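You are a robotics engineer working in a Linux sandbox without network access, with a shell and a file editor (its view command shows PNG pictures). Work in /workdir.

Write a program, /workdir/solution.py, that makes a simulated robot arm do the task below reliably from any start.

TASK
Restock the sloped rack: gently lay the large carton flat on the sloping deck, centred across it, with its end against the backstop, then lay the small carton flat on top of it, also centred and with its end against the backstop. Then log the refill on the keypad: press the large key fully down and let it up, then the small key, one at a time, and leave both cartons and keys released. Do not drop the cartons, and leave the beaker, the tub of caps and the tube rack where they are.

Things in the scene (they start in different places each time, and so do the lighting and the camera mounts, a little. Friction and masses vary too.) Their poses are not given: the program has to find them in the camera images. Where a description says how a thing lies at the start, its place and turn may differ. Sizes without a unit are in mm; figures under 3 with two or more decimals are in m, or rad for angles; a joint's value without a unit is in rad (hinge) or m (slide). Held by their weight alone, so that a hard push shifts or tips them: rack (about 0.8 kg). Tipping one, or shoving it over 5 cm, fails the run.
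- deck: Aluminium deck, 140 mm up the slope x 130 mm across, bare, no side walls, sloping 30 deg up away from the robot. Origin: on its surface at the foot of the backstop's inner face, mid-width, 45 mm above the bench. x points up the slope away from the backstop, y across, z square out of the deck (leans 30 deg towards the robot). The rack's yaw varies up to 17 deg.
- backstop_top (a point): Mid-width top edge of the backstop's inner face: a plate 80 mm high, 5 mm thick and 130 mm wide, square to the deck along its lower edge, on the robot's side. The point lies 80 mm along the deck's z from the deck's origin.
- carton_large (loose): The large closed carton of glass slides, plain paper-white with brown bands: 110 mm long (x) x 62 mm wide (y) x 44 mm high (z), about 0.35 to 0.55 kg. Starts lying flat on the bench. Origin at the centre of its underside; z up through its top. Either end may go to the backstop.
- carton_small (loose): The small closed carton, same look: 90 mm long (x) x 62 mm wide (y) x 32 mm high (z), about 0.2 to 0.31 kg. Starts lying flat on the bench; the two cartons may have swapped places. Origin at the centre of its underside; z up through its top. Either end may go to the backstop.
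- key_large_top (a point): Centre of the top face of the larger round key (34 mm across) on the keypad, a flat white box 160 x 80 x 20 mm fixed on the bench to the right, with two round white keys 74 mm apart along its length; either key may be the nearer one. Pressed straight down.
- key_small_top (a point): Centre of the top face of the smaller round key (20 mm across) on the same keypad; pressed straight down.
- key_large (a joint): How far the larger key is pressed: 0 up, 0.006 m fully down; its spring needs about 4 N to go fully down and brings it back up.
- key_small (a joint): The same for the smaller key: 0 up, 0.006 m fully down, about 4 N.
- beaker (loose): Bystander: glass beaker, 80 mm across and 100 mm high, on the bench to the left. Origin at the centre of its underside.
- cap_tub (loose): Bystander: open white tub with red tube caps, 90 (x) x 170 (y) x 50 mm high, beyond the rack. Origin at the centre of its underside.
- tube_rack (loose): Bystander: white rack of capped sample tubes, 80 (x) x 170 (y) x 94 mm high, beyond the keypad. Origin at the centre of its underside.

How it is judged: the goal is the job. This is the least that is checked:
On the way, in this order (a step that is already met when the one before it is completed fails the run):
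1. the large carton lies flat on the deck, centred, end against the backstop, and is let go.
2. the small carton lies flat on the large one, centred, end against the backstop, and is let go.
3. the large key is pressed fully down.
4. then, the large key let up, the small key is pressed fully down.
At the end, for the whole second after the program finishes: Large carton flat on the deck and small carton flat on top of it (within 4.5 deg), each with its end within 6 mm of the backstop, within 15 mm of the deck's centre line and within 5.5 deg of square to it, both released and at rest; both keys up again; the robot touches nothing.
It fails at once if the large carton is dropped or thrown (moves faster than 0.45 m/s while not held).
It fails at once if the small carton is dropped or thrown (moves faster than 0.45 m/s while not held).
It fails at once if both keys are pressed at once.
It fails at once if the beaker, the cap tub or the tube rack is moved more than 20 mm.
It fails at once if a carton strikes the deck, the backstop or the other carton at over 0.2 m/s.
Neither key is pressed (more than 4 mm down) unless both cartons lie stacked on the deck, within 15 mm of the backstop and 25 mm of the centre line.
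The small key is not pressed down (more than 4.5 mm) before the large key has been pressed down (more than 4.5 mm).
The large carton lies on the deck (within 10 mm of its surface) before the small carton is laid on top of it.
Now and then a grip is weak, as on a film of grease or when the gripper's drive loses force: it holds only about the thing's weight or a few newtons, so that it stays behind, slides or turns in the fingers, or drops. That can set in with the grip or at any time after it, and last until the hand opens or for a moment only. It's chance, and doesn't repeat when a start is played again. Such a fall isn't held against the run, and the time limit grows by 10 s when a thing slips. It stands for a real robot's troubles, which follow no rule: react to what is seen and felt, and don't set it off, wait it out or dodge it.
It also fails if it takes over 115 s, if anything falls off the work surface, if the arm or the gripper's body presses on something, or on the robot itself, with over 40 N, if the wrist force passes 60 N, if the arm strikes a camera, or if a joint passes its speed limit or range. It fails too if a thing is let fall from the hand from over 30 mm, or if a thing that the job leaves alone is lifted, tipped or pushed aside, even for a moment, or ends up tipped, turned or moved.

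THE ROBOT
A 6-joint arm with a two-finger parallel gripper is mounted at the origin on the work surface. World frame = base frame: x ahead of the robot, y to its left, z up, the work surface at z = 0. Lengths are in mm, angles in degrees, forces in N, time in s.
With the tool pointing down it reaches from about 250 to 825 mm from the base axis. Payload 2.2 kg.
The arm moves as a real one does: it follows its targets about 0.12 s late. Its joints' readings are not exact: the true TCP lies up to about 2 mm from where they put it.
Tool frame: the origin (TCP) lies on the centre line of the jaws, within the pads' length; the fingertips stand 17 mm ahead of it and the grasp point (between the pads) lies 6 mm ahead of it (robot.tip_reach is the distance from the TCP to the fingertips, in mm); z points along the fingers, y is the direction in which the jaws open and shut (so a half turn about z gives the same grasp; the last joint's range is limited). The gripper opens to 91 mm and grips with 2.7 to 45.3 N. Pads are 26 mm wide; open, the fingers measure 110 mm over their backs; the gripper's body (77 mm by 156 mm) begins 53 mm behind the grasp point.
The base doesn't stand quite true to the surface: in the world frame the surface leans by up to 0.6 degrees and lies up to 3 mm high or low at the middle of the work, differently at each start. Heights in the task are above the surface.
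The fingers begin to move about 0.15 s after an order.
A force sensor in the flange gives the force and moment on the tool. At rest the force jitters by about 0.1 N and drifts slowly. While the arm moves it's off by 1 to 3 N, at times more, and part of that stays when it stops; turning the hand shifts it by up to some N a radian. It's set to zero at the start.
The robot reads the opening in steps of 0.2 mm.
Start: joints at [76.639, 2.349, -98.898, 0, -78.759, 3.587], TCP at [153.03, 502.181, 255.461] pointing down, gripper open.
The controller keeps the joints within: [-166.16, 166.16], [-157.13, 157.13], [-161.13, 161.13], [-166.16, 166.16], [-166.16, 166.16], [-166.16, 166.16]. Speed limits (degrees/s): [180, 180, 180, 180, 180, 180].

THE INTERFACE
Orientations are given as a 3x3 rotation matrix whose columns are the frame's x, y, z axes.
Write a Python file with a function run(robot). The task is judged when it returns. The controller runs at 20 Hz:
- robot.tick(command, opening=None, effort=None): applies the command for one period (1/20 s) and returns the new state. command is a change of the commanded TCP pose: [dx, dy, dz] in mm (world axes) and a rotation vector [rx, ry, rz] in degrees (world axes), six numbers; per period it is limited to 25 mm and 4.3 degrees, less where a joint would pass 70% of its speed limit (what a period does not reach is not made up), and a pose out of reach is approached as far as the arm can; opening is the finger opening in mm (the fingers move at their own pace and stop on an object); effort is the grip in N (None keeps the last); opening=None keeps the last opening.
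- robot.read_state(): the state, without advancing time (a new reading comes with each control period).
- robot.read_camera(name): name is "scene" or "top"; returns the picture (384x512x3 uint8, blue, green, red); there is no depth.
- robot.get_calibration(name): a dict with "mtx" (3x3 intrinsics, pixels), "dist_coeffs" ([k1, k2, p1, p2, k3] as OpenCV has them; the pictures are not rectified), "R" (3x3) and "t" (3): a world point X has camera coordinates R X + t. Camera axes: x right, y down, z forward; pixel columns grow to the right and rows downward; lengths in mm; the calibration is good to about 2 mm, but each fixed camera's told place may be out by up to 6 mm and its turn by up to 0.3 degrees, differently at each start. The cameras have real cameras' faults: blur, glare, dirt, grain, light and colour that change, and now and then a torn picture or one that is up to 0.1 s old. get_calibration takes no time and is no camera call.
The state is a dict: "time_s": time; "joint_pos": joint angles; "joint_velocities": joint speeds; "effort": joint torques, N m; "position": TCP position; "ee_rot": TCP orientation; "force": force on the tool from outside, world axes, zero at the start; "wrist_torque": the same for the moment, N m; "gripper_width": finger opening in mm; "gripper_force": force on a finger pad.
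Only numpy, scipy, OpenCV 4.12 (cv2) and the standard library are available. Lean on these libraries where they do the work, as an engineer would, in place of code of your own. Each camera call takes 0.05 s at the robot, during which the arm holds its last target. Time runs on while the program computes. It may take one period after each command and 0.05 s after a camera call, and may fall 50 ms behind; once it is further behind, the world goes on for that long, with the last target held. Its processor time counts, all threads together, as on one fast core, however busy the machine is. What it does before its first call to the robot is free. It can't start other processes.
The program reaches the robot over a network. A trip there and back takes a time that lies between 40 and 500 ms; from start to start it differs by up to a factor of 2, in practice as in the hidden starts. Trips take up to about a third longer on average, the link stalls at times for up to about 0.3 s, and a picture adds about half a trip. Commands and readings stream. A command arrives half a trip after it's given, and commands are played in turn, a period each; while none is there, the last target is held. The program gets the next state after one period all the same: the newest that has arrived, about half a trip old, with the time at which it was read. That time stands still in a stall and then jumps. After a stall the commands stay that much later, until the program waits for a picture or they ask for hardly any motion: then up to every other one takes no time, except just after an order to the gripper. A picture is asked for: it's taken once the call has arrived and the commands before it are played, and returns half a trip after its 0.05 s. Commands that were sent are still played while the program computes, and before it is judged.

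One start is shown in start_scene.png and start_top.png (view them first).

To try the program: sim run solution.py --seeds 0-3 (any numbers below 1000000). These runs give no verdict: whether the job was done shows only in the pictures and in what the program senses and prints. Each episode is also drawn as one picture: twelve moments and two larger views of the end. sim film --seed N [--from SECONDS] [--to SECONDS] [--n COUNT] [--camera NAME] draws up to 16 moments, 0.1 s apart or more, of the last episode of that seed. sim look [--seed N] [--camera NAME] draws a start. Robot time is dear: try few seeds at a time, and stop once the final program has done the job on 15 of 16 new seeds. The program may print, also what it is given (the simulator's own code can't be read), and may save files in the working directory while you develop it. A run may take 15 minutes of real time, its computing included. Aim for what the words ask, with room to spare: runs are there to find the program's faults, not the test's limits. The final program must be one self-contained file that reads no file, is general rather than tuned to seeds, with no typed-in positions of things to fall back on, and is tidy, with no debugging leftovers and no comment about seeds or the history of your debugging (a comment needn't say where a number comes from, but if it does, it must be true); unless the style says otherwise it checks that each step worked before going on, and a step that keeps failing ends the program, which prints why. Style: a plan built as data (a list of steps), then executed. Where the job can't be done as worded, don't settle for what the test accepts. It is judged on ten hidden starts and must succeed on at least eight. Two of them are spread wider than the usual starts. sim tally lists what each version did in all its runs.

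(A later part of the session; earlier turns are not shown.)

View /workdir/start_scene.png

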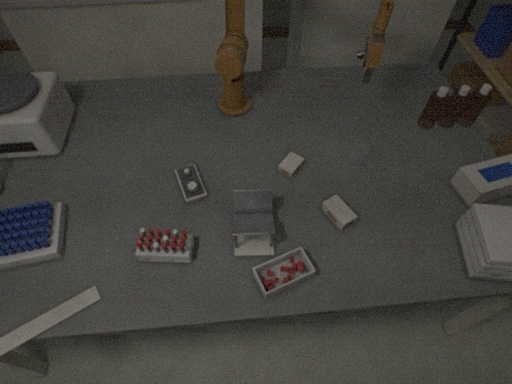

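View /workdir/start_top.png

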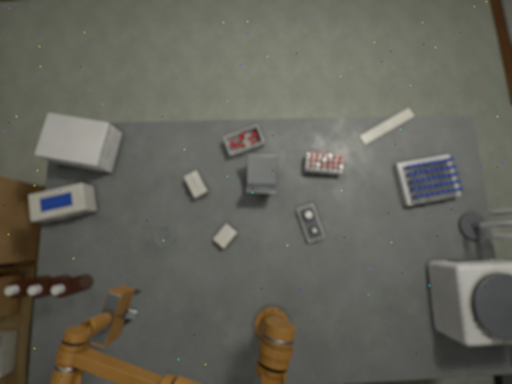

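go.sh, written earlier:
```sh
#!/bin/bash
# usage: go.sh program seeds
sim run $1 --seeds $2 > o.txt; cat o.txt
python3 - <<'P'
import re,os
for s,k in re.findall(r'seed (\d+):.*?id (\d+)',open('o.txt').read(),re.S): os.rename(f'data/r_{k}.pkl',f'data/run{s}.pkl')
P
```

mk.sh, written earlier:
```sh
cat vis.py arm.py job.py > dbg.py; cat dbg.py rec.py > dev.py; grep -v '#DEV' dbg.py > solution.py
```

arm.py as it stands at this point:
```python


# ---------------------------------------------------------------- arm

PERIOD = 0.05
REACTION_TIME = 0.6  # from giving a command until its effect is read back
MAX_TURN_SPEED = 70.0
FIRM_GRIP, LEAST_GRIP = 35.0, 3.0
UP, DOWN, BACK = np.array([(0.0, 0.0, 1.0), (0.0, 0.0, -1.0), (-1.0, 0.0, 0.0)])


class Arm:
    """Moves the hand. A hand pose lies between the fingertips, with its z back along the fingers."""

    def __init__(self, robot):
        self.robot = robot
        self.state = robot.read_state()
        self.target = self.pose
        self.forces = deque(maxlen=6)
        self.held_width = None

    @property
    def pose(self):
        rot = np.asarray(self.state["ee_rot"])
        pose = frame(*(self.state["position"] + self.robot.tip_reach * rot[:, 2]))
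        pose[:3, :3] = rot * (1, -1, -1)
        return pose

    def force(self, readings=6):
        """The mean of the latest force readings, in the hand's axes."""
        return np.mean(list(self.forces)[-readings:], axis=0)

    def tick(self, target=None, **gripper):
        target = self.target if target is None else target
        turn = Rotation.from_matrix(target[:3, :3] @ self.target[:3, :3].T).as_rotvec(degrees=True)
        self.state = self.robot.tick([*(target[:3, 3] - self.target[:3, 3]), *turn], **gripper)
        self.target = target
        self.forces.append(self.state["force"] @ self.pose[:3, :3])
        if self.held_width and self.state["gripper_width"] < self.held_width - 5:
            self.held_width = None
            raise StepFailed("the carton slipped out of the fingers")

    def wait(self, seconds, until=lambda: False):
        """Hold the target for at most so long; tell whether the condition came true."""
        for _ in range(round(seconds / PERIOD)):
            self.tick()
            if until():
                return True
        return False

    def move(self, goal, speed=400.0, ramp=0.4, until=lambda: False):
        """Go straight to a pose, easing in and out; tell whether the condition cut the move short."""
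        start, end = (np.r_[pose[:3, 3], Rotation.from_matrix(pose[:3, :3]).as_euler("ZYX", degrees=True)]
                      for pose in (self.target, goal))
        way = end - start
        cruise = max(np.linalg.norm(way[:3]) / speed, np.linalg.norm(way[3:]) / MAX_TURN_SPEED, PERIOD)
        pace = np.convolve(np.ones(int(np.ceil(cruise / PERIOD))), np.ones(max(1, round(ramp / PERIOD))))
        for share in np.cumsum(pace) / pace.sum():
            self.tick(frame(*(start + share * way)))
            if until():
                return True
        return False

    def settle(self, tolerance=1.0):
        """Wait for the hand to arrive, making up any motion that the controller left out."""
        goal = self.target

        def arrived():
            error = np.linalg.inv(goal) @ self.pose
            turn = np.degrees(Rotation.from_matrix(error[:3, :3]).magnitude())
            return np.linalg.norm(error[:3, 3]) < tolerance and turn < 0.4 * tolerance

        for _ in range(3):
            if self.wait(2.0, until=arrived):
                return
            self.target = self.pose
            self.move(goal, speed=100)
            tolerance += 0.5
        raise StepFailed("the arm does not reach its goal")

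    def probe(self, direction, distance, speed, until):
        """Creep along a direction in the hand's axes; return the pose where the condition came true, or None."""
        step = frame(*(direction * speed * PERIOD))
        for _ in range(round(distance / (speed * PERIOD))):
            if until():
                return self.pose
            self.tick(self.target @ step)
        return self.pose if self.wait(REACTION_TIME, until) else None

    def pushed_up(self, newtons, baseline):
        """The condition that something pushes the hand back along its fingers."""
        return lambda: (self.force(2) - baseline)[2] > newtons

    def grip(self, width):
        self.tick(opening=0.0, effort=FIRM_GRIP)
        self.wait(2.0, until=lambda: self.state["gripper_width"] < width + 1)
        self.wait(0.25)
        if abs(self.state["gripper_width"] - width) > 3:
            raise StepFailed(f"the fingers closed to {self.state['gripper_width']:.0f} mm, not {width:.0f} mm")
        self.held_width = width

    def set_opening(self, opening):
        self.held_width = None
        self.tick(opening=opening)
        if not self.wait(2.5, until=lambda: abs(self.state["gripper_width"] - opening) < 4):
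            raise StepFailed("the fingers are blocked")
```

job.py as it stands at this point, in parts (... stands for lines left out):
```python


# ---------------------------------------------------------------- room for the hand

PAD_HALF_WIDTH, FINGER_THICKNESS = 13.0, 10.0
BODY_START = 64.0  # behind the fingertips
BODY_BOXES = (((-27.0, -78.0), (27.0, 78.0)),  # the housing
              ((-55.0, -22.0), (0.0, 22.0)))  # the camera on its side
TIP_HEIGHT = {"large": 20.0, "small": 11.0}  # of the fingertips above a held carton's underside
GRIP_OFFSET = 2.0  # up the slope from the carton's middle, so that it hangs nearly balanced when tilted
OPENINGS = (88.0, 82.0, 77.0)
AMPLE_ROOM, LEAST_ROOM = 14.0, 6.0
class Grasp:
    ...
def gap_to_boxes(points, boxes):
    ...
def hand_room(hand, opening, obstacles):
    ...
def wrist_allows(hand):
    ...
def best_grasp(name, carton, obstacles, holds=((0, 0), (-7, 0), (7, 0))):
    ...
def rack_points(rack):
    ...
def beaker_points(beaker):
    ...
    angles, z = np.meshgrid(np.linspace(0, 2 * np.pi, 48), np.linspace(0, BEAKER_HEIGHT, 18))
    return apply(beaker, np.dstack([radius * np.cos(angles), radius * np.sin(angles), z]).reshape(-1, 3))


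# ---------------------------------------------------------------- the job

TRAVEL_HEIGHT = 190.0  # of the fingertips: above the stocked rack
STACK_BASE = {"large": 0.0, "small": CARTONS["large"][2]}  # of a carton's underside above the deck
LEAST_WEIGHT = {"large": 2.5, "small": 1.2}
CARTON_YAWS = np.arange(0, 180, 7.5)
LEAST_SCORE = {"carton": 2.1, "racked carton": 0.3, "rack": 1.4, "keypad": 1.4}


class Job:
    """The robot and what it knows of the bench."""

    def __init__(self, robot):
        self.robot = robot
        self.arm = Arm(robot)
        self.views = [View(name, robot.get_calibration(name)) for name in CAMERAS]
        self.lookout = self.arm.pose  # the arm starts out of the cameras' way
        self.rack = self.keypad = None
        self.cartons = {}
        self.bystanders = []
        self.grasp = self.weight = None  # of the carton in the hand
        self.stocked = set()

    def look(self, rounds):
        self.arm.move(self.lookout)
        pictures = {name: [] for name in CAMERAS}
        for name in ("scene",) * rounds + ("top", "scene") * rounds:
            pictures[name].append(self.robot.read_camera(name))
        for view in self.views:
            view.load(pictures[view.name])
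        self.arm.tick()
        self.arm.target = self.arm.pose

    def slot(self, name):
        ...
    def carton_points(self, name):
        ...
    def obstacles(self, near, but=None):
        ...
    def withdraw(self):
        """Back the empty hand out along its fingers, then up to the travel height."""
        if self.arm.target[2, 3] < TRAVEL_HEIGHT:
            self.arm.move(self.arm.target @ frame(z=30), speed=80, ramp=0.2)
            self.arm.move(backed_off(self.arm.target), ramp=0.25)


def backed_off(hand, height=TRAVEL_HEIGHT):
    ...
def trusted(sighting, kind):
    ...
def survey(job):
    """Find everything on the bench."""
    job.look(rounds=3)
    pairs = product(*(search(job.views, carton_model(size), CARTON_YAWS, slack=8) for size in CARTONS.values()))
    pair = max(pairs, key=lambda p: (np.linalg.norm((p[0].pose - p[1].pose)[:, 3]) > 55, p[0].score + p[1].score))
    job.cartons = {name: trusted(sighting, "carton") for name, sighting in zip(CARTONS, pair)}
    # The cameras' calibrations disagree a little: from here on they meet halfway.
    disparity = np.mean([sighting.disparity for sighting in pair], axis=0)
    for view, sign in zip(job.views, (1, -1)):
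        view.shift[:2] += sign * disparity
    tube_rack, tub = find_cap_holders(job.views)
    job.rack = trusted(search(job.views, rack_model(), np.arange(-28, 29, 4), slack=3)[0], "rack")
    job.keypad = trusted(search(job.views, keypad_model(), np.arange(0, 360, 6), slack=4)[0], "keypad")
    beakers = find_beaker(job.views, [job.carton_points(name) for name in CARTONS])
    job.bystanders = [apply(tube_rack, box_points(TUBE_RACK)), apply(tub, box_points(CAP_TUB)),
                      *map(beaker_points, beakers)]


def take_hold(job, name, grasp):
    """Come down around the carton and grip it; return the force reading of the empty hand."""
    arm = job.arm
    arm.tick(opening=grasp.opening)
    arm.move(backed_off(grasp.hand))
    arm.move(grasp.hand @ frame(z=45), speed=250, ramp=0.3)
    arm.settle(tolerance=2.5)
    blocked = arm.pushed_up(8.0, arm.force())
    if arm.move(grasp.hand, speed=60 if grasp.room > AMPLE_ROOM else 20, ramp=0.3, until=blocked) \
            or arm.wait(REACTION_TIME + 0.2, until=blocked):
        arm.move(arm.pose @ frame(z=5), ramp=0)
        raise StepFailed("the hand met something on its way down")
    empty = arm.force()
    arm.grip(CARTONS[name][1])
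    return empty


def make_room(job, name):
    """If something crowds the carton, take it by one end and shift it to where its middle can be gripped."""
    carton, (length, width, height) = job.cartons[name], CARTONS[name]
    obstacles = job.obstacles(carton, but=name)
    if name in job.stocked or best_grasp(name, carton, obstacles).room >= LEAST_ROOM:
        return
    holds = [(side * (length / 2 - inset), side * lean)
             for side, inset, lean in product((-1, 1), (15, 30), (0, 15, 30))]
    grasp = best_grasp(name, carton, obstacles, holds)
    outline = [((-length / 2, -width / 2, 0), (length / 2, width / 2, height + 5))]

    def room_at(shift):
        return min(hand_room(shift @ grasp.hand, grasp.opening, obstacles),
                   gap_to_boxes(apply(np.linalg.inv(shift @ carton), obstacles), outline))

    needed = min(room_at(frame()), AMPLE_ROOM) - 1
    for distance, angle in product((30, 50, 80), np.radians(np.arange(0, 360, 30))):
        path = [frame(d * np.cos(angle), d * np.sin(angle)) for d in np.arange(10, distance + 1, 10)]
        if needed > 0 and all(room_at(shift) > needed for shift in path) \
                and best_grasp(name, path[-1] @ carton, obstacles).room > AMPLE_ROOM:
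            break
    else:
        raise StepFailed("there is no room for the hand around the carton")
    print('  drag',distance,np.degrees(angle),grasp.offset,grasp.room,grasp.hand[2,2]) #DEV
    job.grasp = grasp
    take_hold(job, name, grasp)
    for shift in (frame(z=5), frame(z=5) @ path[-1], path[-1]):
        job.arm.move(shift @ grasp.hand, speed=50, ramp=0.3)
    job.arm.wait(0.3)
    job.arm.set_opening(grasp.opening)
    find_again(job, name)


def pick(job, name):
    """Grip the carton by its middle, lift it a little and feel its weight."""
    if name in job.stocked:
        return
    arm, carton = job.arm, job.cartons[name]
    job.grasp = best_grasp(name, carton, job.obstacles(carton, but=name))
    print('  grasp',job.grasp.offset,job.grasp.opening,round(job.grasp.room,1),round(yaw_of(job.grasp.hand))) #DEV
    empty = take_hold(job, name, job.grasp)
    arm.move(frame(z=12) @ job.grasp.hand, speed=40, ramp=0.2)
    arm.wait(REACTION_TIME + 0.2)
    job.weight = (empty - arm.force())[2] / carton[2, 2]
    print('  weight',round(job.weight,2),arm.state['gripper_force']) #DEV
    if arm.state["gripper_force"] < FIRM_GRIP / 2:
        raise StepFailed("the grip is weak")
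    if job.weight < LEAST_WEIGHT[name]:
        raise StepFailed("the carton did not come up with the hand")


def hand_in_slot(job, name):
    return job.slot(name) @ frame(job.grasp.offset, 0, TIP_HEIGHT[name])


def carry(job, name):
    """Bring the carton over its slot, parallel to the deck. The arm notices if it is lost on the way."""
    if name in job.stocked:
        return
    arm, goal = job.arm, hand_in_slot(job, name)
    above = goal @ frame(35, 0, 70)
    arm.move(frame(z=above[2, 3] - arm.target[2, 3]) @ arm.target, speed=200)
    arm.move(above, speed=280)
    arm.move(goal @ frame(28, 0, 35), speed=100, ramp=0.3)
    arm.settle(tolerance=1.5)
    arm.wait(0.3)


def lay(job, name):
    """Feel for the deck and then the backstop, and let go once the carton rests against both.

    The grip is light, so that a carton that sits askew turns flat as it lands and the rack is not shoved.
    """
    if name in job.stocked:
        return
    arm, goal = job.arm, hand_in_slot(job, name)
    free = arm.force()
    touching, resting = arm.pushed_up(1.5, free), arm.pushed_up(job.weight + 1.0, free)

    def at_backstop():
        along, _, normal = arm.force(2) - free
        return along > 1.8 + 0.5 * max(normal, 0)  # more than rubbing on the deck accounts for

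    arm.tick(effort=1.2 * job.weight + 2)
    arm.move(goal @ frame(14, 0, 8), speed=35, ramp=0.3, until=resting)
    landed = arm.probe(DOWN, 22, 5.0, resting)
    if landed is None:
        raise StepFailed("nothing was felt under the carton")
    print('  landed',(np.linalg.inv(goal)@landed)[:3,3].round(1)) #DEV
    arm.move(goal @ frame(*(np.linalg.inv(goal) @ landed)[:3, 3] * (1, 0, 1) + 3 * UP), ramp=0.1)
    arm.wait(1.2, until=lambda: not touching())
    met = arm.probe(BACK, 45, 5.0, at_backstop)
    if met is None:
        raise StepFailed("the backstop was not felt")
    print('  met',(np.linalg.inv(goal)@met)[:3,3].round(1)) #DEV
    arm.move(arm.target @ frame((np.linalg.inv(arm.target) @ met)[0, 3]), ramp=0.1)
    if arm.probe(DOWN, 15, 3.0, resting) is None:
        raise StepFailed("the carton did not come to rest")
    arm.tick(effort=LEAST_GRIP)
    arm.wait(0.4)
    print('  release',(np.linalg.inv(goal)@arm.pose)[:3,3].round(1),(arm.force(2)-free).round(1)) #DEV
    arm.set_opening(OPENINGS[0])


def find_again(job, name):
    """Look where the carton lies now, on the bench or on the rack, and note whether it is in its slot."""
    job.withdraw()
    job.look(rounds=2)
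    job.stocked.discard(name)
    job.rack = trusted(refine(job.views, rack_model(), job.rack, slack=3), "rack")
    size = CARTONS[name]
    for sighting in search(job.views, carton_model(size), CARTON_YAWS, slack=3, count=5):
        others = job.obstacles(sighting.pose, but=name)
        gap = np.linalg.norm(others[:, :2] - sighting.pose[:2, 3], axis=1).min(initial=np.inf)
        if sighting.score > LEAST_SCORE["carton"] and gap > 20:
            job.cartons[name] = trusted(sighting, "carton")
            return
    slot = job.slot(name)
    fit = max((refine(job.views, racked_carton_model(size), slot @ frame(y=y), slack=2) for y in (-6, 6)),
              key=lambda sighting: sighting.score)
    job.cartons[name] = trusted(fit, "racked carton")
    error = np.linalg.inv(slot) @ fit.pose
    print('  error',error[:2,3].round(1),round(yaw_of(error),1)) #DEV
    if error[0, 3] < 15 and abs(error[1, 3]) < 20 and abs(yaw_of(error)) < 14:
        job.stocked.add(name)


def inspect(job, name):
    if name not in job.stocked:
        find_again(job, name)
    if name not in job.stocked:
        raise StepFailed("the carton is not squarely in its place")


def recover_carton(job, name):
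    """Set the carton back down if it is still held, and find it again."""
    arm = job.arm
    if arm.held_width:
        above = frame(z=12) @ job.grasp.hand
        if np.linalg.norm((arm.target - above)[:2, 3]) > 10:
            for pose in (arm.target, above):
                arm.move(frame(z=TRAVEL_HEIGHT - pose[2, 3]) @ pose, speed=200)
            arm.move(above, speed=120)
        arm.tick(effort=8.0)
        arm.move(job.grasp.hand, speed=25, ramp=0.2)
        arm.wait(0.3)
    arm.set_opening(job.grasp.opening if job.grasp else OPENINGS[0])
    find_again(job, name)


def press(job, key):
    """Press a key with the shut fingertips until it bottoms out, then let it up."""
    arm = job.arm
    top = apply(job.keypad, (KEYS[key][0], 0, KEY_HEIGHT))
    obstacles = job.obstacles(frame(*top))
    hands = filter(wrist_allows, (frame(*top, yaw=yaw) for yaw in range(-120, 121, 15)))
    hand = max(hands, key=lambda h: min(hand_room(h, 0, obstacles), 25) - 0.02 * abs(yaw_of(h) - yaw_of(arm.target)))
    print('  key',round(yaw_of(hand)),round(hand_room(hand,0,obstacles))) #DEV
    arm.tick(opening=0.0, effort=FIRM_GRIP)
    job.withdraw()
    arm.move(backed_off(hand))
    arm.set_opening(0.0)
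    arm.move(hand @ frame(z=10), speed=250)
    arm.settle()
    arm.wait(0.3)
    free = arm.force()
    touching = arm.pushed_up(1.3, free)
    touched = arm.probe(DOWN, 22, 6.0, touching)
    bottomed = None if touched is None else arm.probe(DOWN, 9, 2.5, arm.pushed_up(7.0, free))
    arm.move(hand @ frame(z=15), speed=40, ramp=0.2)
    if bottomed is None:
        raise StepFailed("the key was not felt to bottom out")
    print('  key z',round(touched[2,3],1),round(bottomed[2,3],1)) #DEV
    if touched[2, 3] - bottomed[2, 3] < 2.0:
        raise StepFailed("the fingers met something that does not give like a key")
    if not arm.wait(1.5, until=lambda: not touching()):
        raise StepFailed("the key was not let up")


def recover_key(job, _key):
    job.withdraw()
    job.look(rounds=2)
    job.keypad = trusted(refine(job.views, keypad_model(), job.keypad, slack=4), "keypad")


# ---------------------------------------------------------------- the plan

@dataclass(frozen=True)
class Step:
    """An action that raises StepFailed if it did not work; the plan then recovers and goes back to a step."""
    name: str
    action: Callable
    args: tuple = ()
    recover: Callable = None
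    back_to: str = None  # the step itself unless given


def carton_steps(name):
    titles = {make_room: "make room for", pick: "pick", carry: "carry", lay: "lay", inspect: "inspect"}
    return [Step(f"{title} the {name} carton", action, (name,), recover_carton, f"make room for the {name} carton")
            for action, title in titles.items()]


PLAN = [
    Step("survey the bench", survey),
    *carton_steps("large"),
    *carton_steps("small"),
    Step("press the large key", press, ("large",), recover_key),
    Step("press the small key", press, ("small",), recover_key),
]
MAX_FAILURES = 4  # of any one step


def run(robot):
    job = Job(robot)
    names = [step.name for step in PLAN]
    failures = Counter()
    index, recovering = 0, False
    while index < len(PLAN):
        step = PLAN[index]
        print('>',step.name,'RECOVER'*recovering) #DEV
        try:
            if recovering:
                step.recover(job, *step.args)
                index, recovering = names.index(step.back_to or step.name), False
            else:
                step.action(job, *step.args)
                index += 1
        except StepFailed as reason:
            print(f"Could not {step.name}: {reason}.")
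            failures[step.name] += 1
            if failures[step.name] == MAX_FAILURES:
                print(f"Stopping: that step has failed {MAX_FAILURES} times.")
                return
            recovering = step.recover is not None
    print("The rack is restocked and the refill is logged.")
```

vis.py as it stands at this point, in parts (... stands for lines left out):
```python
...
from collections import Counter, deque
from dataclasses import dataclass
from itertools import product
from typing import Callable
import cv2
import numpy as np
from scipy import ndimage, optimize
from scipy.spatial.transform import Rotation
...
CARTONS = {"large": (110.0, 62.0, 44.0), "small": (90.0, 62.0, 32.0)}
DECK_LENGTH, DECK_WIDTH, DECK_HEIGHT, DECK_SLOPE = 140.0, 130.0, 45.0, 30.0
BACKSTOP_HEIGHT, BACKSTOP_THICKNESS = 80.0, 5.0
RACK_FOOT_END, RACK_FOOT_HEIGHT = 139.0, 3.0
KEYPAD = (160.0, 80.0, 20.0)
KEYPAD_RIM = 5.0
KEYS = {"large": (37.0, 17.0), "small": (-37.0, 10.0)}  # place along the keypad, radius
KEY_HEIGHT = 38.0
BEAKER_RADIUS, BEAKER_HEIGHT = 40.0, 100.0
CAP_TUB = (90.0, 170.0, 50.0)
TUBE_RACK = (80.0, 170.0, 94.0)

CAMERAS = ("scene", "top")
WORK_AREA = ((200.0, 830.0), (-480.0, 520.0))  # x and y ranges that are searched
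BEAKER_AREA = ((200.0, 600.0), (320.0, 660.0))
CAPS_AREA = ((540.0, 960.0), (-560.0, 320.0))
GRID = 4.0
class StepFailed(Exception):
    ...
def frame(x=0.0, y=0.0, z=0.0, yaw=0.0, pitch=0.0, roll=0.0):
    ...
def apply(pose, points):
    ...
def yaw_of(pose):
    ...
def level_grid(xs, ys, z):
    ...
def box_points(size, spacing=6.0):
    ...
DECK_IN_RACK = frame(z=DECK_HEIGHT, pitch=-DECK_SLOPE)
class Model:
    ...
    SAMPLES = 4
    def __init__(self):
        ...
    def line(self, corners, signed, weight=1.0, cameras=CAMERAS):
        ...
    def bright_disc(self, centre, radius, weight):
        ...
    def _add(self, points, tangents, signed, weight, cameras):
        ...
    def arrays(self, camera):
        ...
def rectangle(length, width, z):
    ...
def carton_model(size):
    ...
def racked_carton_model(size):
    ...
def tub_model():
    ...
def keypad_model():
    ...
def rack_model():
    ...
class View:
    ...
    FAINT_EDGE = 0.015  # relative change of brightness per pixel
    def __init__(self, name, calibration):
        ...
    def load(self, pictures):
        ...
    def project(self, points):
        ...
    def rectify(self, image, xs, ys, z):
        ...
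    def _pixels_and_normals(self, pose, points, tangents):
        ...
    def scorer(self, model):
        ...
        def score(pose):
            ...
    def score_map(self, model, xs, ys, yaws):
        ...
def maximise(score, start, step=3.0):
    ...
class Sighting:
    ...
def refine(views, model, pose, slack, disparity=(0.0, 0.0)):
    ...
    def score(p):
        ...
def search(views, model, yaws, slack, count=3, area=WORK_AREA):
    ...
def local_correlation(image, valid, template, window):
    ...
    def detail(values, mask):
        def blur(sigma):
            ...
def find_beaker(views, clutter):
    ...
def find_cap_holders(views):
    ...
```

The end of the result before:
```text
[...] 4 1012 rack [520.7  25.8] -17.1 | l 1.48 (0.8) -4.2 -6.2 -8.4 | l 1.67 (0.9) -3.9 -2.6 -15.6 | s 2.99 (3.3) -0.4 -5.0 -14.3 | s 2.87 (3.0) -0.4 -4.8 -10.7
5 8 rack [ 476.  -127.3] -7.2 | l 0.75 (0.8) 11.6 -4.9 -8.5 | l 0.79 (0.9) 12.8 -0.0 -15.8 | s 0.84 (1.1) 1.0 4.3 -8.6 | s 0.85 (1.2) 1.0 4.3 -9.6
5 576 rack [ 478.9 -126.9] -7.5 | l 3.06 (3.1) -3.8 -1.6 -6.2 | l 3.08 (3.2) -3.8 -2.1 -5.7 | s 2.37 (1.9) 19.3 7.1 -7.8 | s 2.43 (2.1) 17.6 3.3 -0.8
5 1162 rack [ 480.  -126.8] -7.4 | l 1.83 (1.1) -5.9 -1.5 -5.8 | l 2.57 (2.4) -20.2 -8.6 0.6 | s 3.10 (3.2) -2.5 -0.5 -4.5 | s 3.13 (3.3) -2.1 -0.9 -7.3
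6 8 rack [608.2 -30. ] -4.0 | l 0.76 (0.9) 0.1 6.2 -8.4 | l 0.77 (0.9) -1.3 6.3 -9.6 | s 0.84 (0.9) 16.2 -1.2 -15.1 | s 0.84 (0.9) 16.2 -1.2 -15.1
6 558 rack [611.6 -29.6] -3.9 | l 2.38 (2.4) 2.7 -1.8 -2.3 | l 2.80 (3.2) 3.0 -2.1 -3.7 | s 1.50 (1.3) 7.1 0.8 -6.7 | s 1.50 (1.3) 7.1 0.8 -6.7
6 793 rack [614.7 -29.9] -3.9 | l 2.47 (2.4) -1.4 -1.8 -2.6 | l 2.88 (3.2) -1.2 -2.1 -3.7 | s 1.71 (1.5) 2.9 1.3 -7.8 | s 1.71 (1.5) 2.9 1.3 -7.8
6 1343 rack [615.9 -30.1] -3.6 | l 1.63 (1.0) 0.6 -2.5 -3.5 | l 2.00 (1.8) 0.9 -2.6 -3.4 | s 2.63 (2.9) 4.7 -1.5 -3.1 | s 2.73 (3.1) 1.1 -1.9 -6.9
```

```bash
cd /workdir; python3 - <<'E'
s=open('arm.py').read()
s=s.replace("self.forces = deque(maxlen=6)","self.loads = deque(maxlen=6)")
s=s.replace('''    def force(self, readings=6):
        """The mean of the latest force readings, in the hand's axes."""
        return np.mean(list(self.forces)[-readings:], axis=0)''','''    def load(self, readings=6):
        """The mean of the latest readings of force (N) and moment (N m), in the hand's axes."""
        return np.mean(list(self.loads)[-readings:], axis=0)''')
s=s.replace('''self.forces.append(self.state["force"] @ self.pose[:3, :3])''','''self.loads.append((np.array([self.state["force"], self.state["wrist_torque"]]) @ self.pose[:3, :3]).ravel())''')
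s=s.replace("self.force(2)","self.load(2)")
s=s.replace("FIRM_GRIP, LEAST","SENSOR_LEVER = 0.18  # m from the force sensor to a held carton\nFIRM_GRIP, LEAST")
s=s.replace("speed=400.0","speed=450.0").replace("MAX_TURN_SPEED = 70.0","MAX_TURN_SPEED = 80.0")
open('arm.py','w').write(s)

s=open('job.py').read().replace("arm.force(","arm.load(")
def cut(a,b,new):
    global s
    i=s.index(a);j=s.index(b,i);s=s[:i]+new+s[j:]
s=s.replace('"racked carton": 0.3, "rack": 1.4','"racked carton": 1.8, "rack": 1.4, "stocked rack": 0.9')
s=s.replace("        self.lookout = self.arm.pose  # the arm starts out of the cameras' way\n","")
s=s.replace("STACK_BASE =","LOOKOUT_RADIUS = 300.0  # this near its base the arm hides nothing from the cameras\nSTACK_BASE =")
s=s.replace("        self.grasp = self.weight = None  # of the carton in the hand\n","        self.grasp = self.weight = self.sag = None  # of the carton in the hand\n        self.aim = 0.0  # sideways correction of the hand over the deck\n        self.key_height = None  # as felt\n")
cut("    def look(self","    def slot(",'''    def look(self, count):
        """Take pictures: count from above, and more with the grainier scene camera."""
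        for view, extra in zip(self.views, (2, 0)):
            view.load([self.robot.read_camera(view.name) for _ in range(count + extra)])
        self.arm.tick()
        self.arm.target = self.arm.pose

    def stand_back(self, towards):
        """Clear the cameras' view of the bench, leaning to the side where the next work lies."""
        bearing = np.clip(np.arctan2(towards[1, 3], towards[0, 3]), -0.3, 0.3)
        self.withdraw()
        self.arm.move(frame(yaw=np.degrees(bearing)) @ frame(LOOKOUT_RADIUS, 0, TRAVEL_HEIGHT + 20))

''')
s=s.replace("    job.look(rounds=3)\n","    job.look(count=3)\n")
s=s.replace("""            self.arm.move(self.arm.target @ frame(z=30), speed=80, ramp=0.2)
            self.arm.move(backed_off(self.arm.target), ramp=0.25)""","""            self.arm.move(backed_off(self.arm.target), speed=200, ramp=0.5)""")
s=s.replace("""    if name in job.stocked or best_grasp(name, carton, obstacles).room >= LEAST_ROOM:""","""    on_rack = carton[2, 3] > DECK_HEIGHT
    if on_rack or best_grasp(name, carton, obstacles).room >= LEAST_ROOM:""")
cut("def pick(","# ---------------------------------------------------------------- the plan",'''def pick(job, name):
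    """Grip the carton by its middle, lift it a little and feel its weight."""
    arm, carton = job.arm, job.cartons[name]
    grasp = job.grasp = best_grasp(name, carton, job.obstacles(carton, but=name))
    print('  grasp',job.grasp.offset,job.grasp.opening,round(job.grasp.room,1),round(yaw_of(job.grasp.hand))) #DEV
    if grasp.room < 1:
        raise StepFailed("there is no room for the hand around the carton")
    empty = take_hold(job, name, grasp)
    for attempt in range(2):
        if attempt:
            print(f"The {name} carton is not held firmly: gripping it afresh.")
            set_down(job)
            arm.wait(0.3)
            empty = arm.load()
            arm.grip(CARTONS[name][1])
        arm.move(frame(z=TRIAL_LIFT) @ grasp.hand, speed=40, ramp=0.2)
        arm.wait(1.5, until=lambda: (arm.pose - grasp.hand)[2, 3] > TRIAL_LIFT / 2)
        arm.wait(0.3)
        job.weight = (empty - arm.load())[2] / carton[2, 2]
        print('  weight',round(job.weight,2),round(arm.state['gripper_force'])) #DEV
        if arm.state["gripper_force"] > 0.8 * FIRM_GRIP and job.weight > LEAST_WEIGHT[name]:
            return
    raise StepFailed("the carton does not come up with the hand")


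def set_down(job):
    """Lower the carton from its trial lift and let go, with a grip that yields if it has slid down."""
    job.arm.tick(effort=2 * LEAST_GRIP)
    job.arm.move(job.grasp.hand, speed=25, ramp=0.2)
    job.arm.wait(0.2)
    job.arm.set_opening(job.grasp.opening)


def hand_in_slot(job, name):
    return job.slot(name) @ frame(job.grasp.offset, job.aim, TIP_HEIGHT[name])


def carry(job, name):
    """Bring the carton over its slot, parallel to the deck. The arm notices if it is lost on the way."""
    job.aim = 0.0
    arm, goal = job.arm, hand_in_slot(job, name)
    above = goal @ frame(35, 0, 70)
    arm.move(frame(z=above[2, 3] - arm.target[2, 3]) @ arm.target, speed=200)
    arm.move(above, speed=300)
    arm.move(goal @ frame(30, 0, 40), speed=100, ramp=0.3)
    arm.wait(0.2)


def check_hold(job, name):
    """See how the carton sits in the fingers: how far off the deck's centre line, and how far it has sagged."""
    arm, scene, size = job.arm, job.views[0], CARTONS[name]
    scene.load([job.robot.read_camera(scene.name) for _ in range(2)])
    arm.settle(tolerance=1.5)
    arm.wait(0.25)
    score = scene.scorer(racked_carton_model(size))
    pads = frame(job.grasp.offset, 0, TIP_HEIGHT[name] + PAD_CENTRE)
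    as_gripped = arm.pose @ frame(z=PAD_CENTRE) @ np.linalg.inv(pads)

    def slip(p):
        return pads @ frame(0, p[0], p[1], pitch=p[2]) @ np.linalg.inv(pads)

    def fit(p):
        return score(as_gripped @ slip(p)) - 0.008 * np.linalg.norm(p)

    best, value = maximise(fit, max(product((-5, 0, 5), range(-24, 9, 3), range(-28, 29, 4)), key=fit), step=2)
    seen = value > LEAST_SCORE["racked carton"]
    job.aim = -np.clip(best[0], -8, 8) if seen else 0.0
    job.sag = -apply(slip(best), rectangle(*size[:2], 0))[:, 2].min() if seen else 20.0
    print('  hold',best.round(1),round(value,2),'sag',round(job.sag,1)) #DEV
    if job.sag > 35:
        raise StepFailed("the carton has nearly slipped out of the fingers")


def lay(job, name):
    """Feel for the deck and then the backstop, and let go once the carton rests against both.

    A few newtons slide the rack, so each touch is slow and is taken back at once.
    """
    arm, goal = job.arm, hand_in_slot(job, name)
    free = arm.load()
    touching = arm.pushed_up(1.3, free)

    def contact():
        """The push on the carton up the slope (the moment tells it best) and out of the deck."""
        change = arm.load(2) - free
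        return -change[4] / SENSOR_LEVER, change[2]

    def at_backstop():
        along, normal = contact()
        return along > 0.8 + 0.6 * max(normal, 0)  # more than rubbing on the deck accounts for

    def resting():
        along, normal = contact()
        return normal > max(0.6 * job.weight, 1.8) + 0.3 * max(along, 0)

    def feel(direction, distance, speed, condition, what):
        pose = arm.probe(direction, distance, speed, condition)
        if pose is None:
            raise StepFailed(f"the carton was not felt to meet {what}")
        print('  felt',what,(np.linalg.inv(goal)@pose)[:3,3].round(1),np.round(contact(),1)) #DEV
        return goal @ frame(*(np.linalg.inv(goal) @ pose)[:3, 3] * (1, 0, 1))

    sag = max(job.sag - 4, 0)  # less what the camera cannot tell from none
    arm.move(goal @ frame(15 + sag / 2, 0, 8 + sag), speed=35, ramp=0.3, until=arm.pushed_up(2.5, free))
    landed = feel(DOWN, 25 + sag, 4.5, touching, "the deck")
    if sag > 3:  # a slack grip lets a carton that has turned in the fingers come flat
        arm.tick(effort=LEAST_GRIP)
        landed = feel(DOWN, 10 + sag, 4.0, resting, "the deck")
        arm.tick(effort=FIRM_GRIP)
    arm.move(landed @ frame(z=2.5), ramp=0)
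    arm.wait(1.2, until=lambda: not touching())
    met = feel(BACK, 50, 5.0, at_backstop, "the backstop")
    arm.move(arm.target @ frame((np.linalg.inv(arm.target) @ met)[0, 3] - 0.5), ramp=0)
    arm.tick(effort=max(0.8 * job.weight, LEAST_GRIP))
    rested = feel(DOWN, 20, 3.0, resting, "the deck")
    arm.move(arm.target @ frame(z=(np.linalg.inv(arm.target) @ rested)[2, 3] - 1), ramp=0)
    arm.set_opening(OPENINGS[0])
    job.cartons[name] = job.slot(name)


def find_again(job, name):
    """Look where the carton lies now, on the bench or on the rack."""
    job.stand_back(towards=job.rack)
    job.look(count=2)
    job.rack = trusted(refine(job.views, rack_model(), job.rack, slack=3), "stocked rack")
    size = CARTONS[name]
    for sighting in search(job.views, carton_model(size), CARTON_YAWS, slack=3, count=5):
        others = job.obstacles(sighting.pose, but=name)
        gap = np.linalg.norm(others[:, :2] - sighting.pose[:2, 3], axis=1).min(initial=np.inf)
        if sighting.score > LEAST_SCORE["carton"] and gap > 20:
            job.cartons[name] = trusted(sighting, "carton")
            return
    model, slot = racked_carton_model(size), job.slot(name)
    scorers = [view.scorer(model) for view in job.views]
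    poses = (slot @ frame(x, y, yaw=yaw)
             for x, y, yaw in product(range(0, 37, 6), range(-36, 37, 6), range(-30, 31, 10)))
    start = max(poses, key=lambda pose: sum(score(pose) for score in scorers))
    job.cartons[name] = trusted(refine(job.views, model, start, slack=2), "racked carton")


def inspect(job, name):
    """See that the carton lies where it was let go, and that the rack has not turned away under it."""
    job.stand_back(towards=job.cartons["small"] if name == "large" else job.keypad)
    for count in (1, 2):
        job.look(count)
        job.rack = trusted(refine(job.views, rack_model(), job.rack, slack=3), "stocked rack")
        slot = job.slot(name)
        seen = refine(job.views, racked_carton_model(CARTONS[name]), slot, slack=2)
        error = np.linalg.inv(slot) @ seen.pose
        # The hand's heading at release tells the carton's better than the pictures do.
        skew = yaw_of(np.linalg.inv(slot) @ job.cartons[name])
        print('  error',round(seen.score,2),error[:2,3].round(1),round(yaw_of(error),1),'skew',round(skew,1)) #DEV
        if seen.score > LEAST_SCORE["racked carton"] and error[0, 3] < 7 and abs(error[1, 3]) < 10 \\
                and abs(yaw_of(error)) < 9 and abs(skew) < 4:
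            return
    raise StepFailed("the carton is not squarely in its place")


def recover_carton(job, name):
    """Put the carton back if it is still held, and find it again."""
    arm = job.arm
    if arm.held_width:
        above = frame(z=TRIAL_LIFT) @ job.grasp.hand
        if np.linalg.norm((arm.target - above)[:2, 3]) > 10:
            for pose in (arm.target, above):
                arm.move(frame(z=TRAVEL_HEIGHT + 20 - pose[2, 3]) @ pose, speed=200)
            arm.move(frame(z=40) @ above, speed=150)
            arm.tick(effort=2 * LEAST_GRIP)
            arm.move(above, speed=30)
        set_down(job)
    elif arm.state["gripper_width"] < OPENINGS[-1] - 4:
        job.withdraw()
        arm.tick(opening=OPENINGS[0])
    find_again(job, name)


def reach_keypad(job):
    """Bring the shut fingers over the large key, turned so that the hand has room at both keys."""
    arm, obstacles = job.arm, job.obstacles(job.keypad)

    def merit(yaw):
        hands = [frame(*key_top(job, key), yaw=yaw) for key in KEYS]
        room = min(hand_room(hand @ frame(z=-10), 0, obstacles) for hand in hands)
        return all(map(wrist_allows, hands)), min(room, 25) - 0.02 * abs(yaw - yaw_of(arm.target))

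    hand = frame(*key_top(job, "large"), yaw=max(range(-150, 121, 15), key=merit))
    print('  key',round(yaw_of(hand)),merit(yaw_of(hand))) #DEV
    arm.tick(opening=0.0, effort=FIRM_GRIP)
    arm.move(backed_off(hand))
    arm.set_opening(0.0)


def key_top(job, key):
    return apply(job.keypad, (KEYS[key][0], 0, KEY_HEIGHT))


def press(job, key):
    """Press a key with the shut fingertips until it bottoms out, then let it up."""
    arm = job.arm
    x, y, z = key_top(job, key)
    hover = frame(x, y, z + 16 if job.key_height is None else job.key_height + 9, yaw_of(arm.target))
    arm.move(hover, speed=250, ramp=0.5)
    arm.settle()
    arm.wait(0.3)
    free = arm.load()
    touching = arm.pushed_up(1.3, free)
    touched = arm.probe(DOWN, 28, 7.0, touching)
    bottomed = None if touched is None else arm.probe(DOWN, 9, 2.5, arm.pushed_up(7.0, free))
    if bottomed is None:
        raise StepFailed("the key was not felt to bottom out")
    print('  key z',round(touched[2,3],1),round(bottomed[2,3],1)) #DEV
    if touched[2, 3] - bottomed[2, 3] < 2.5:
        raise StepFailed("the fingers met something that does not give like a key")
    job.key_height = bottomed[2, 3] + KEY_TRAVEL
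    arm.move(frame(x, y, job.key_height + 16, yaw_of(hover)), speed=50, ramp=0.2)
    if not arm.wait(2.0, until=lambda: arm.pose[2, 3] > job.key_height + 3):
        raise StepFailed("the key was not let up")


def recover_key(job, key):
    """Look at the keypad again and come back over the key."""
    yaw = yaw_of(job.arm.target)
    job.stand_back(towards=job.rack)
    job.look(count=2)
    job.keypad = trusted(refine(job.views, keypad_model(), job.keypad, slack=4), "keypad")
    job.arm.move(backed_off(frame(*key_top(job, key), yaw=yaw)))


def finish(job):
    job.withdraw()
    job.arm.settle(tolerance=3)


''')
s=s.replace("        self.stocked = set()\n","")
s=s.replace("PAD_HALF_WIDTH, FINGER_THICKNESS = 13.0, 10.0\nBODY_START = 64.0","PAD_HALF_WIDTH, FINGER_THICKNESS = 13.0, 10.0\nPAD_CENTRE, BODY_START = 11.0, 64.0")
s=s.replace("LEAST_WEIGHT =","TRIAL_LIFT = 10.0\nLEAST_WEIGHT =")
s=s.replace('carry: "carry", lay','carry: "carry", check_hold: "check the hold on",\n              lay')
s=s.replace('    Step("press the large','    Step("reach the keypad", reach_keypad),\n    Step("press the large').replace('("small",), recover_key),\n','("small",), recover_key),\n    Step("move clear", finish),\n')
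open('job.py','w').write(s)
s=open('vis.py').read().replace("KEY_HEIGHT = 38.0","KEY_HEIGHT, KEY_TRAVEL = 38.0, 6.0");open('vis.py','w').write(s)
E
sh mk.sh; ./go.sh dev.py 9-12 | grep -v '> '
```

```text
seed 9: ran (84.95 s, 1.96 s of it while the program computed)
  peaks (forces smoothed over 0.04 s; joint_speed as a share of its limit): {'wrist_N': 13.0, 'joint_speed': 0.52}
  printed:
    3.4 [1]   seen carton 2.9 [519.9 204.2] 158.8 [-3.7  0.8]
    3.4 [1]   seen carton 2.76 [525.  325.8] 53.1 [-4.   1.1]
    3.4 [1]   seen rack 1.91 [570.5 -52.7] 9.7 [ 0.  -1.6]
    3.4 [1]   seen keypad 2.4 [ 584.  -319.6] 164.2 [-0.   0.4]
    3.4 [1]   grasp 2.0 88.0 14.2 -21
    12.1 [138]   weight 4.68 35
    19.3 [262]   hold [ 3.2 -8.3  0.6] 3.13 sag 8.9
    23.0 [336]   felt the deck [17.5 -0.   3.8] [-0.3  1.8]
    23.1 [337]   felt the deck [17.7 -0.   3.7] [-0.5  3.5]
    27.8 [432]   felt the backstop [-0.1 -0.1  6.5] [ 1.1 -0.3]
    29.2 [461]   felt the deck [-1.3 -0.6  4.1] [0.  2.8]
    34.0 [521]   seen stocked rack 1.49 [571.8 -52.3] 9.6 [-0.4 -1.5]
    34.0 [521]   error 2.88 [-0.9 -1. ] -0.3 skew 0.1
    34.0 [521]   grasp 2.0 88.0 105.5 53
    40.2 [646]   weight 2.33 35
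    47.9 [782]   hold [  2.2 -14.6 -19.1] 2.96 sag 28.8
    55.5 [933]   felt the deck [27.7 -0.1  3.2] [-0.5  2.6]
    55.5 [934]   felt the deck [27.8 -0.1  3.1] [-1.1  4.5]
    62.1 [1066]   felt the backstop [ 1.  -0.1  5.9] [ 1.  -0.4]
    63.2 [1088]   felt the deck [-1.9 -0.4  3.9] [-0.8  2.8]
    67.9 [1144]   seen stocked rack 1.6 [571.9 -52.1] 9.7 [-0.5 -2. ]
    67.9 [1144]   error 3.14 [-2.1  0. ] -0.7 skew -0.1
    67.9 [1144]   key -15 (True, np.float64(24.9564190354715))
    74.8 [1282]   key z 40.7 36.0
    81.0 [1407]   key z 40.5 35.6
    83.4 [1454] The rack is restocked and the refill is logged.
    id 55376
seed 10: ran (86.0 s, 2.08 s of it while the program computed)
  peaks (forces smoothed over 0.04 s; joint_speed as a share of its limit): {'wrist_N': 12.2, 'joint_speed': 0.5}
  printed:
    3.1 [1]   seen carton 3.2 [576.1 224.5] 172.2 [0.9 2.4]
    3.1 [1]   seen carton 3.15 [427.6 253.4] 130.8 [0.7 2.2]
    3.1 [1]   seen rack 2.26 [ 585.  -155.1] -12.2 [ 0.8 -0.9]
    3.1 [1]   seen keypad 2.54 [ 594. -325.] 176.3 [1.  0.1]
    3.1 [1]   grasp 2.0 88.0 68.0 -8
    11.7 [133]   weight 3.76 35
    19.1 [265]   hold [-3.3  3.7 -8.8] 1.61 sag 20.0
    25.6 [395]   felt the deck [23.3  0.3  0.1] [0.  1.6]
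    25.6 [396]   felt the deck [23.4  0.3  0.1] [-0.   2.6]
    31.2 [507]   felt the backstop [1.2 0.3 2.9] [ 0.9 -0.1]
    32.5 [534]   felt the deck [0.7 0.3 0.5] [-0.2  2.5]
    37.1 [596]   seen stocked rack 2.08 [ 585.9 -155. ] -12.3 [ 0.6 -0.2]
    37.1 [596]   error 2.79 [-2.3  2.2] 2.5 skew 0.1
    37.1 [596]   grasp 2.0 88.0 136.0 -49
    43.4 [720]   weight 2.41 35
    51.0 [858]   hold [-4.3 -7.6  6.1] 1.7 sag 20.0
    57.9 [995]   felt the deck [22.9 -0.1 -1.6] [-0.3  1.7]
    57.9 [996]   felt the deck [22.9 -0.1 -1.7] [-0.8  3.7]
    63.7 [1111]   felt the backstop [-1.1 -0.   1. ] [ 1.  -0.1]
    64.6 [1130]   felt the deck [-3.9 -0.1 -0.7] [3.2 4.7]
    68.9 [1184]   seen stocked rack 2.17 [ 587.1 -154.9] -12.7 [ 0.2 -0.8]
    68.9 [1184]   error 3.06 [-3.7  1.9] 4.0 skew 0.3
    68.9 [1184]   key -75 (True, np.float64(23.84446825742036))
    75.8 [1321]   key z 40.0 35.6
    82.2 [1448]   key z 40.7 35.0
    84.5 [1494] The rack is restocked and the refill is logged.
    id 15152
seed 11: ran (100.42 s, 2.33 s of it while the program computed)
  peaks (forces smoothed over 0.04 s; joint_speed as a share of its limit): {'wrist_N': 11.19, 'joint_speed': 0.49}
  printed:
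    2.7 [1]   seen carton 2.85 [414.4 395.7] 64.5 [ 2.7 -1.6]
    2.7 [1]   seen carton 2.7 [517.6 161. ] 119.1 [ 2.3 -1.8]
    2.7 [1]   seen rack 1.81 [ 452.5 -152.1] -16.8 [-1.4  0.4]
    2.7 [1]   seen keypad 2.13 [ 593.1 -343.7] -159.3 [-0.5  0.1]
    2.7 [1]   drag 50 0.0 -38.0 14.79517046668552 0.8660254037844387
    20.4 [270]   seen stocked rack 1.89 [ 451.3 -151.4] -17.2 [-0.6  0.3]
    20.4 [270]   seen carton 2.87 [463.6 396.3] 64.1 [0.3 0. ]
    20.4 [270]   grasp 2.0 88.0 21.6 64
    27.1 [399]   weight 4.42 35
    35.0 [541]   hold [-2.9 -3.2 -3. ] 2.02 sag 6.1
    38.3 [607]   felt the deck [16.   0.4  2.6] [-0.   2.5]
    43.8 [716]   felt the backstop [-6.2  0.   5.4] [1. 0.]
    44.9 [738]   felt the deck [-9.3  0.1  2.8] [0.7 3. ]
    49.3 [797]   seen stocked rack 1.31 [ 453.8 -148.2] -18.2 [-1.7 -0.9]
    49.3 [797]   error 1.37 [-4.9 -3.4] 4.2 skew 0.8
    51.5 [798]   seen stocked rack 1.76 [ 452.4 -150.5] -18.5 [-0.9  0.4]
    51.5 [798]   error 2.15 [-2.1 -0.1] 4.1 skew 1.1
    51.5 [798]   grasp 2.0 88.0 inf -61
    57.9 [927]   weight 2.7 35
    65.1 [1056]   hold [  7.3   9.1 -14.2] 1.53 sag 20.0
    71.2 [1178]   felt the deck [23.1 -0.1  1.7] [-0.5  2.5]
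    71.3 [1179]   felt the deck [23.2 -0.1  1.6] [-1.   5.3]
    76.4 [1281]   felt the backstop [ 2.4 -0.1  4.4] [ 1.6 -0.2]
    77.5 [1303]   felt the deck [-0.4  0.1  1.7] [1.7 5.7]
    81.3 [1351]   seen stocked rack 1.55 [ 453.2 -147.5] -19.7 [-1.4 -0.2]
    81.3 [1351]   error 1.77 [-1.2 -4.2] 3.8 skew 1.1
    83.5 [1352]   seen stocked rack 1.63 [ 452.3 -149. ] -19.9 [-1.3  0.1]
    83.5 [1352]   error 1.81 [ 0.2 -1.9] 3.6 skew 1.2
    83.5 [1352]   key -30 (True, np.float64(24.743073018396522))
    91.0 [1500]   key z 39.8 34.0
    96.7 [1615]   key z 39.6 34.1
    98.9 [1659] The rack is restocked and the refill is logged.
    id 58771
seed 12: ran (78.53 s, 1.98 s of it while the program computed)
  peaks (forces smoothed over 0.04 s; joint_speed as a share of its limit): {'wrist_N': 12.28, 'joint_speed': 0.58}
  printed:
    2.7 [1]   seen carton 3.02 [589.2 218.3] 80.2 [ 2.6 -2.1]
    2.7 [1]   seen carton 3.07 [547.1 345.7] -3.2 [ 2.9 -2.7]
    2.7 [1]   seen rack 2.3 [601.   63.2] -11.4 [ 0.6 -0.3]
    2.7 [1]   seen keypad 2.59 [ 552.9 -256. ] -149.0 [-0.8  1.2]
    2.7 [1]   grasp 2.0 88.0 31.6 80
    11.4 [132]   weight 4.37 35
    18.6 [262]   hold [ 1.6 -9.4  0.5] 2.58 sag 9.8
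    22.2 [334]   felt the deck [17.8  0.   4.2] [0.  1.3]
    22.3 [336]   felt the deck [18.2  0.1  3.9] [0.3 2.9]
    26.8 [426]   felt the backstop [0.  0.1 6.6] [ 1.1 -0.2]
    27.8 [447]   felt the deck [-3.   0.   4.5] [1.8 3.9]
    32.2 [504]   seen stocked rack 1.95 [602.   63.7] -11.8 [-0.2 -0. ]
    32.2 [504]   error 2.33 [ 0.2 -1.1] 0.1 skew 0.3
    32.2 [504]   grasp 2.0 88.0 137.6 -3
    38.5 [629]   weight 3.36 35
    45.6 [758]   hold [  1.1  -9.7 -18.4] 2.61 sag 23.4
    51.9 [884]   felt the deck [24.8 -0.   4. ] [-0.4  1.4]
    52.0 [885]   felt the deck [24.9  0.   4. ] [-0.8  3.2]
    57.0 [986]   felt the backstop [5.  0.  6.6] [0.9 0. ]
    58.2 [1009]   felt the deck [2.2 0.3 4.2] [-0.2  2.6]
    62.4 [1063]   seen stocked rack 2.09 [604.   63.4] -11.6 [ 0.1 -0.1]
    62.4 [1063]   error 2.63 [-0.3 -1. ] -0.8 skew -0.2
    62.4 [1063]   key -15 (True, np.float64(24.956083000811343))
    69.0 [1195]   key z 43.9 38.0
    74.6 [1308]   key z 43.7 38.2
    77.0 [1356] The rack is restocked and the refill is logged.
    id 32818
seed 9 drawn, picture: /workdir/pics/film_28_9.png
seed 10 drawn, picture: /workdir/pics/film_28_10.png
seed 11 drawn, picture: /workdir/pics/film_28_11.png
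seed 12 drawn, picture: /workdir/pics/film_28_12.png
4 run
```

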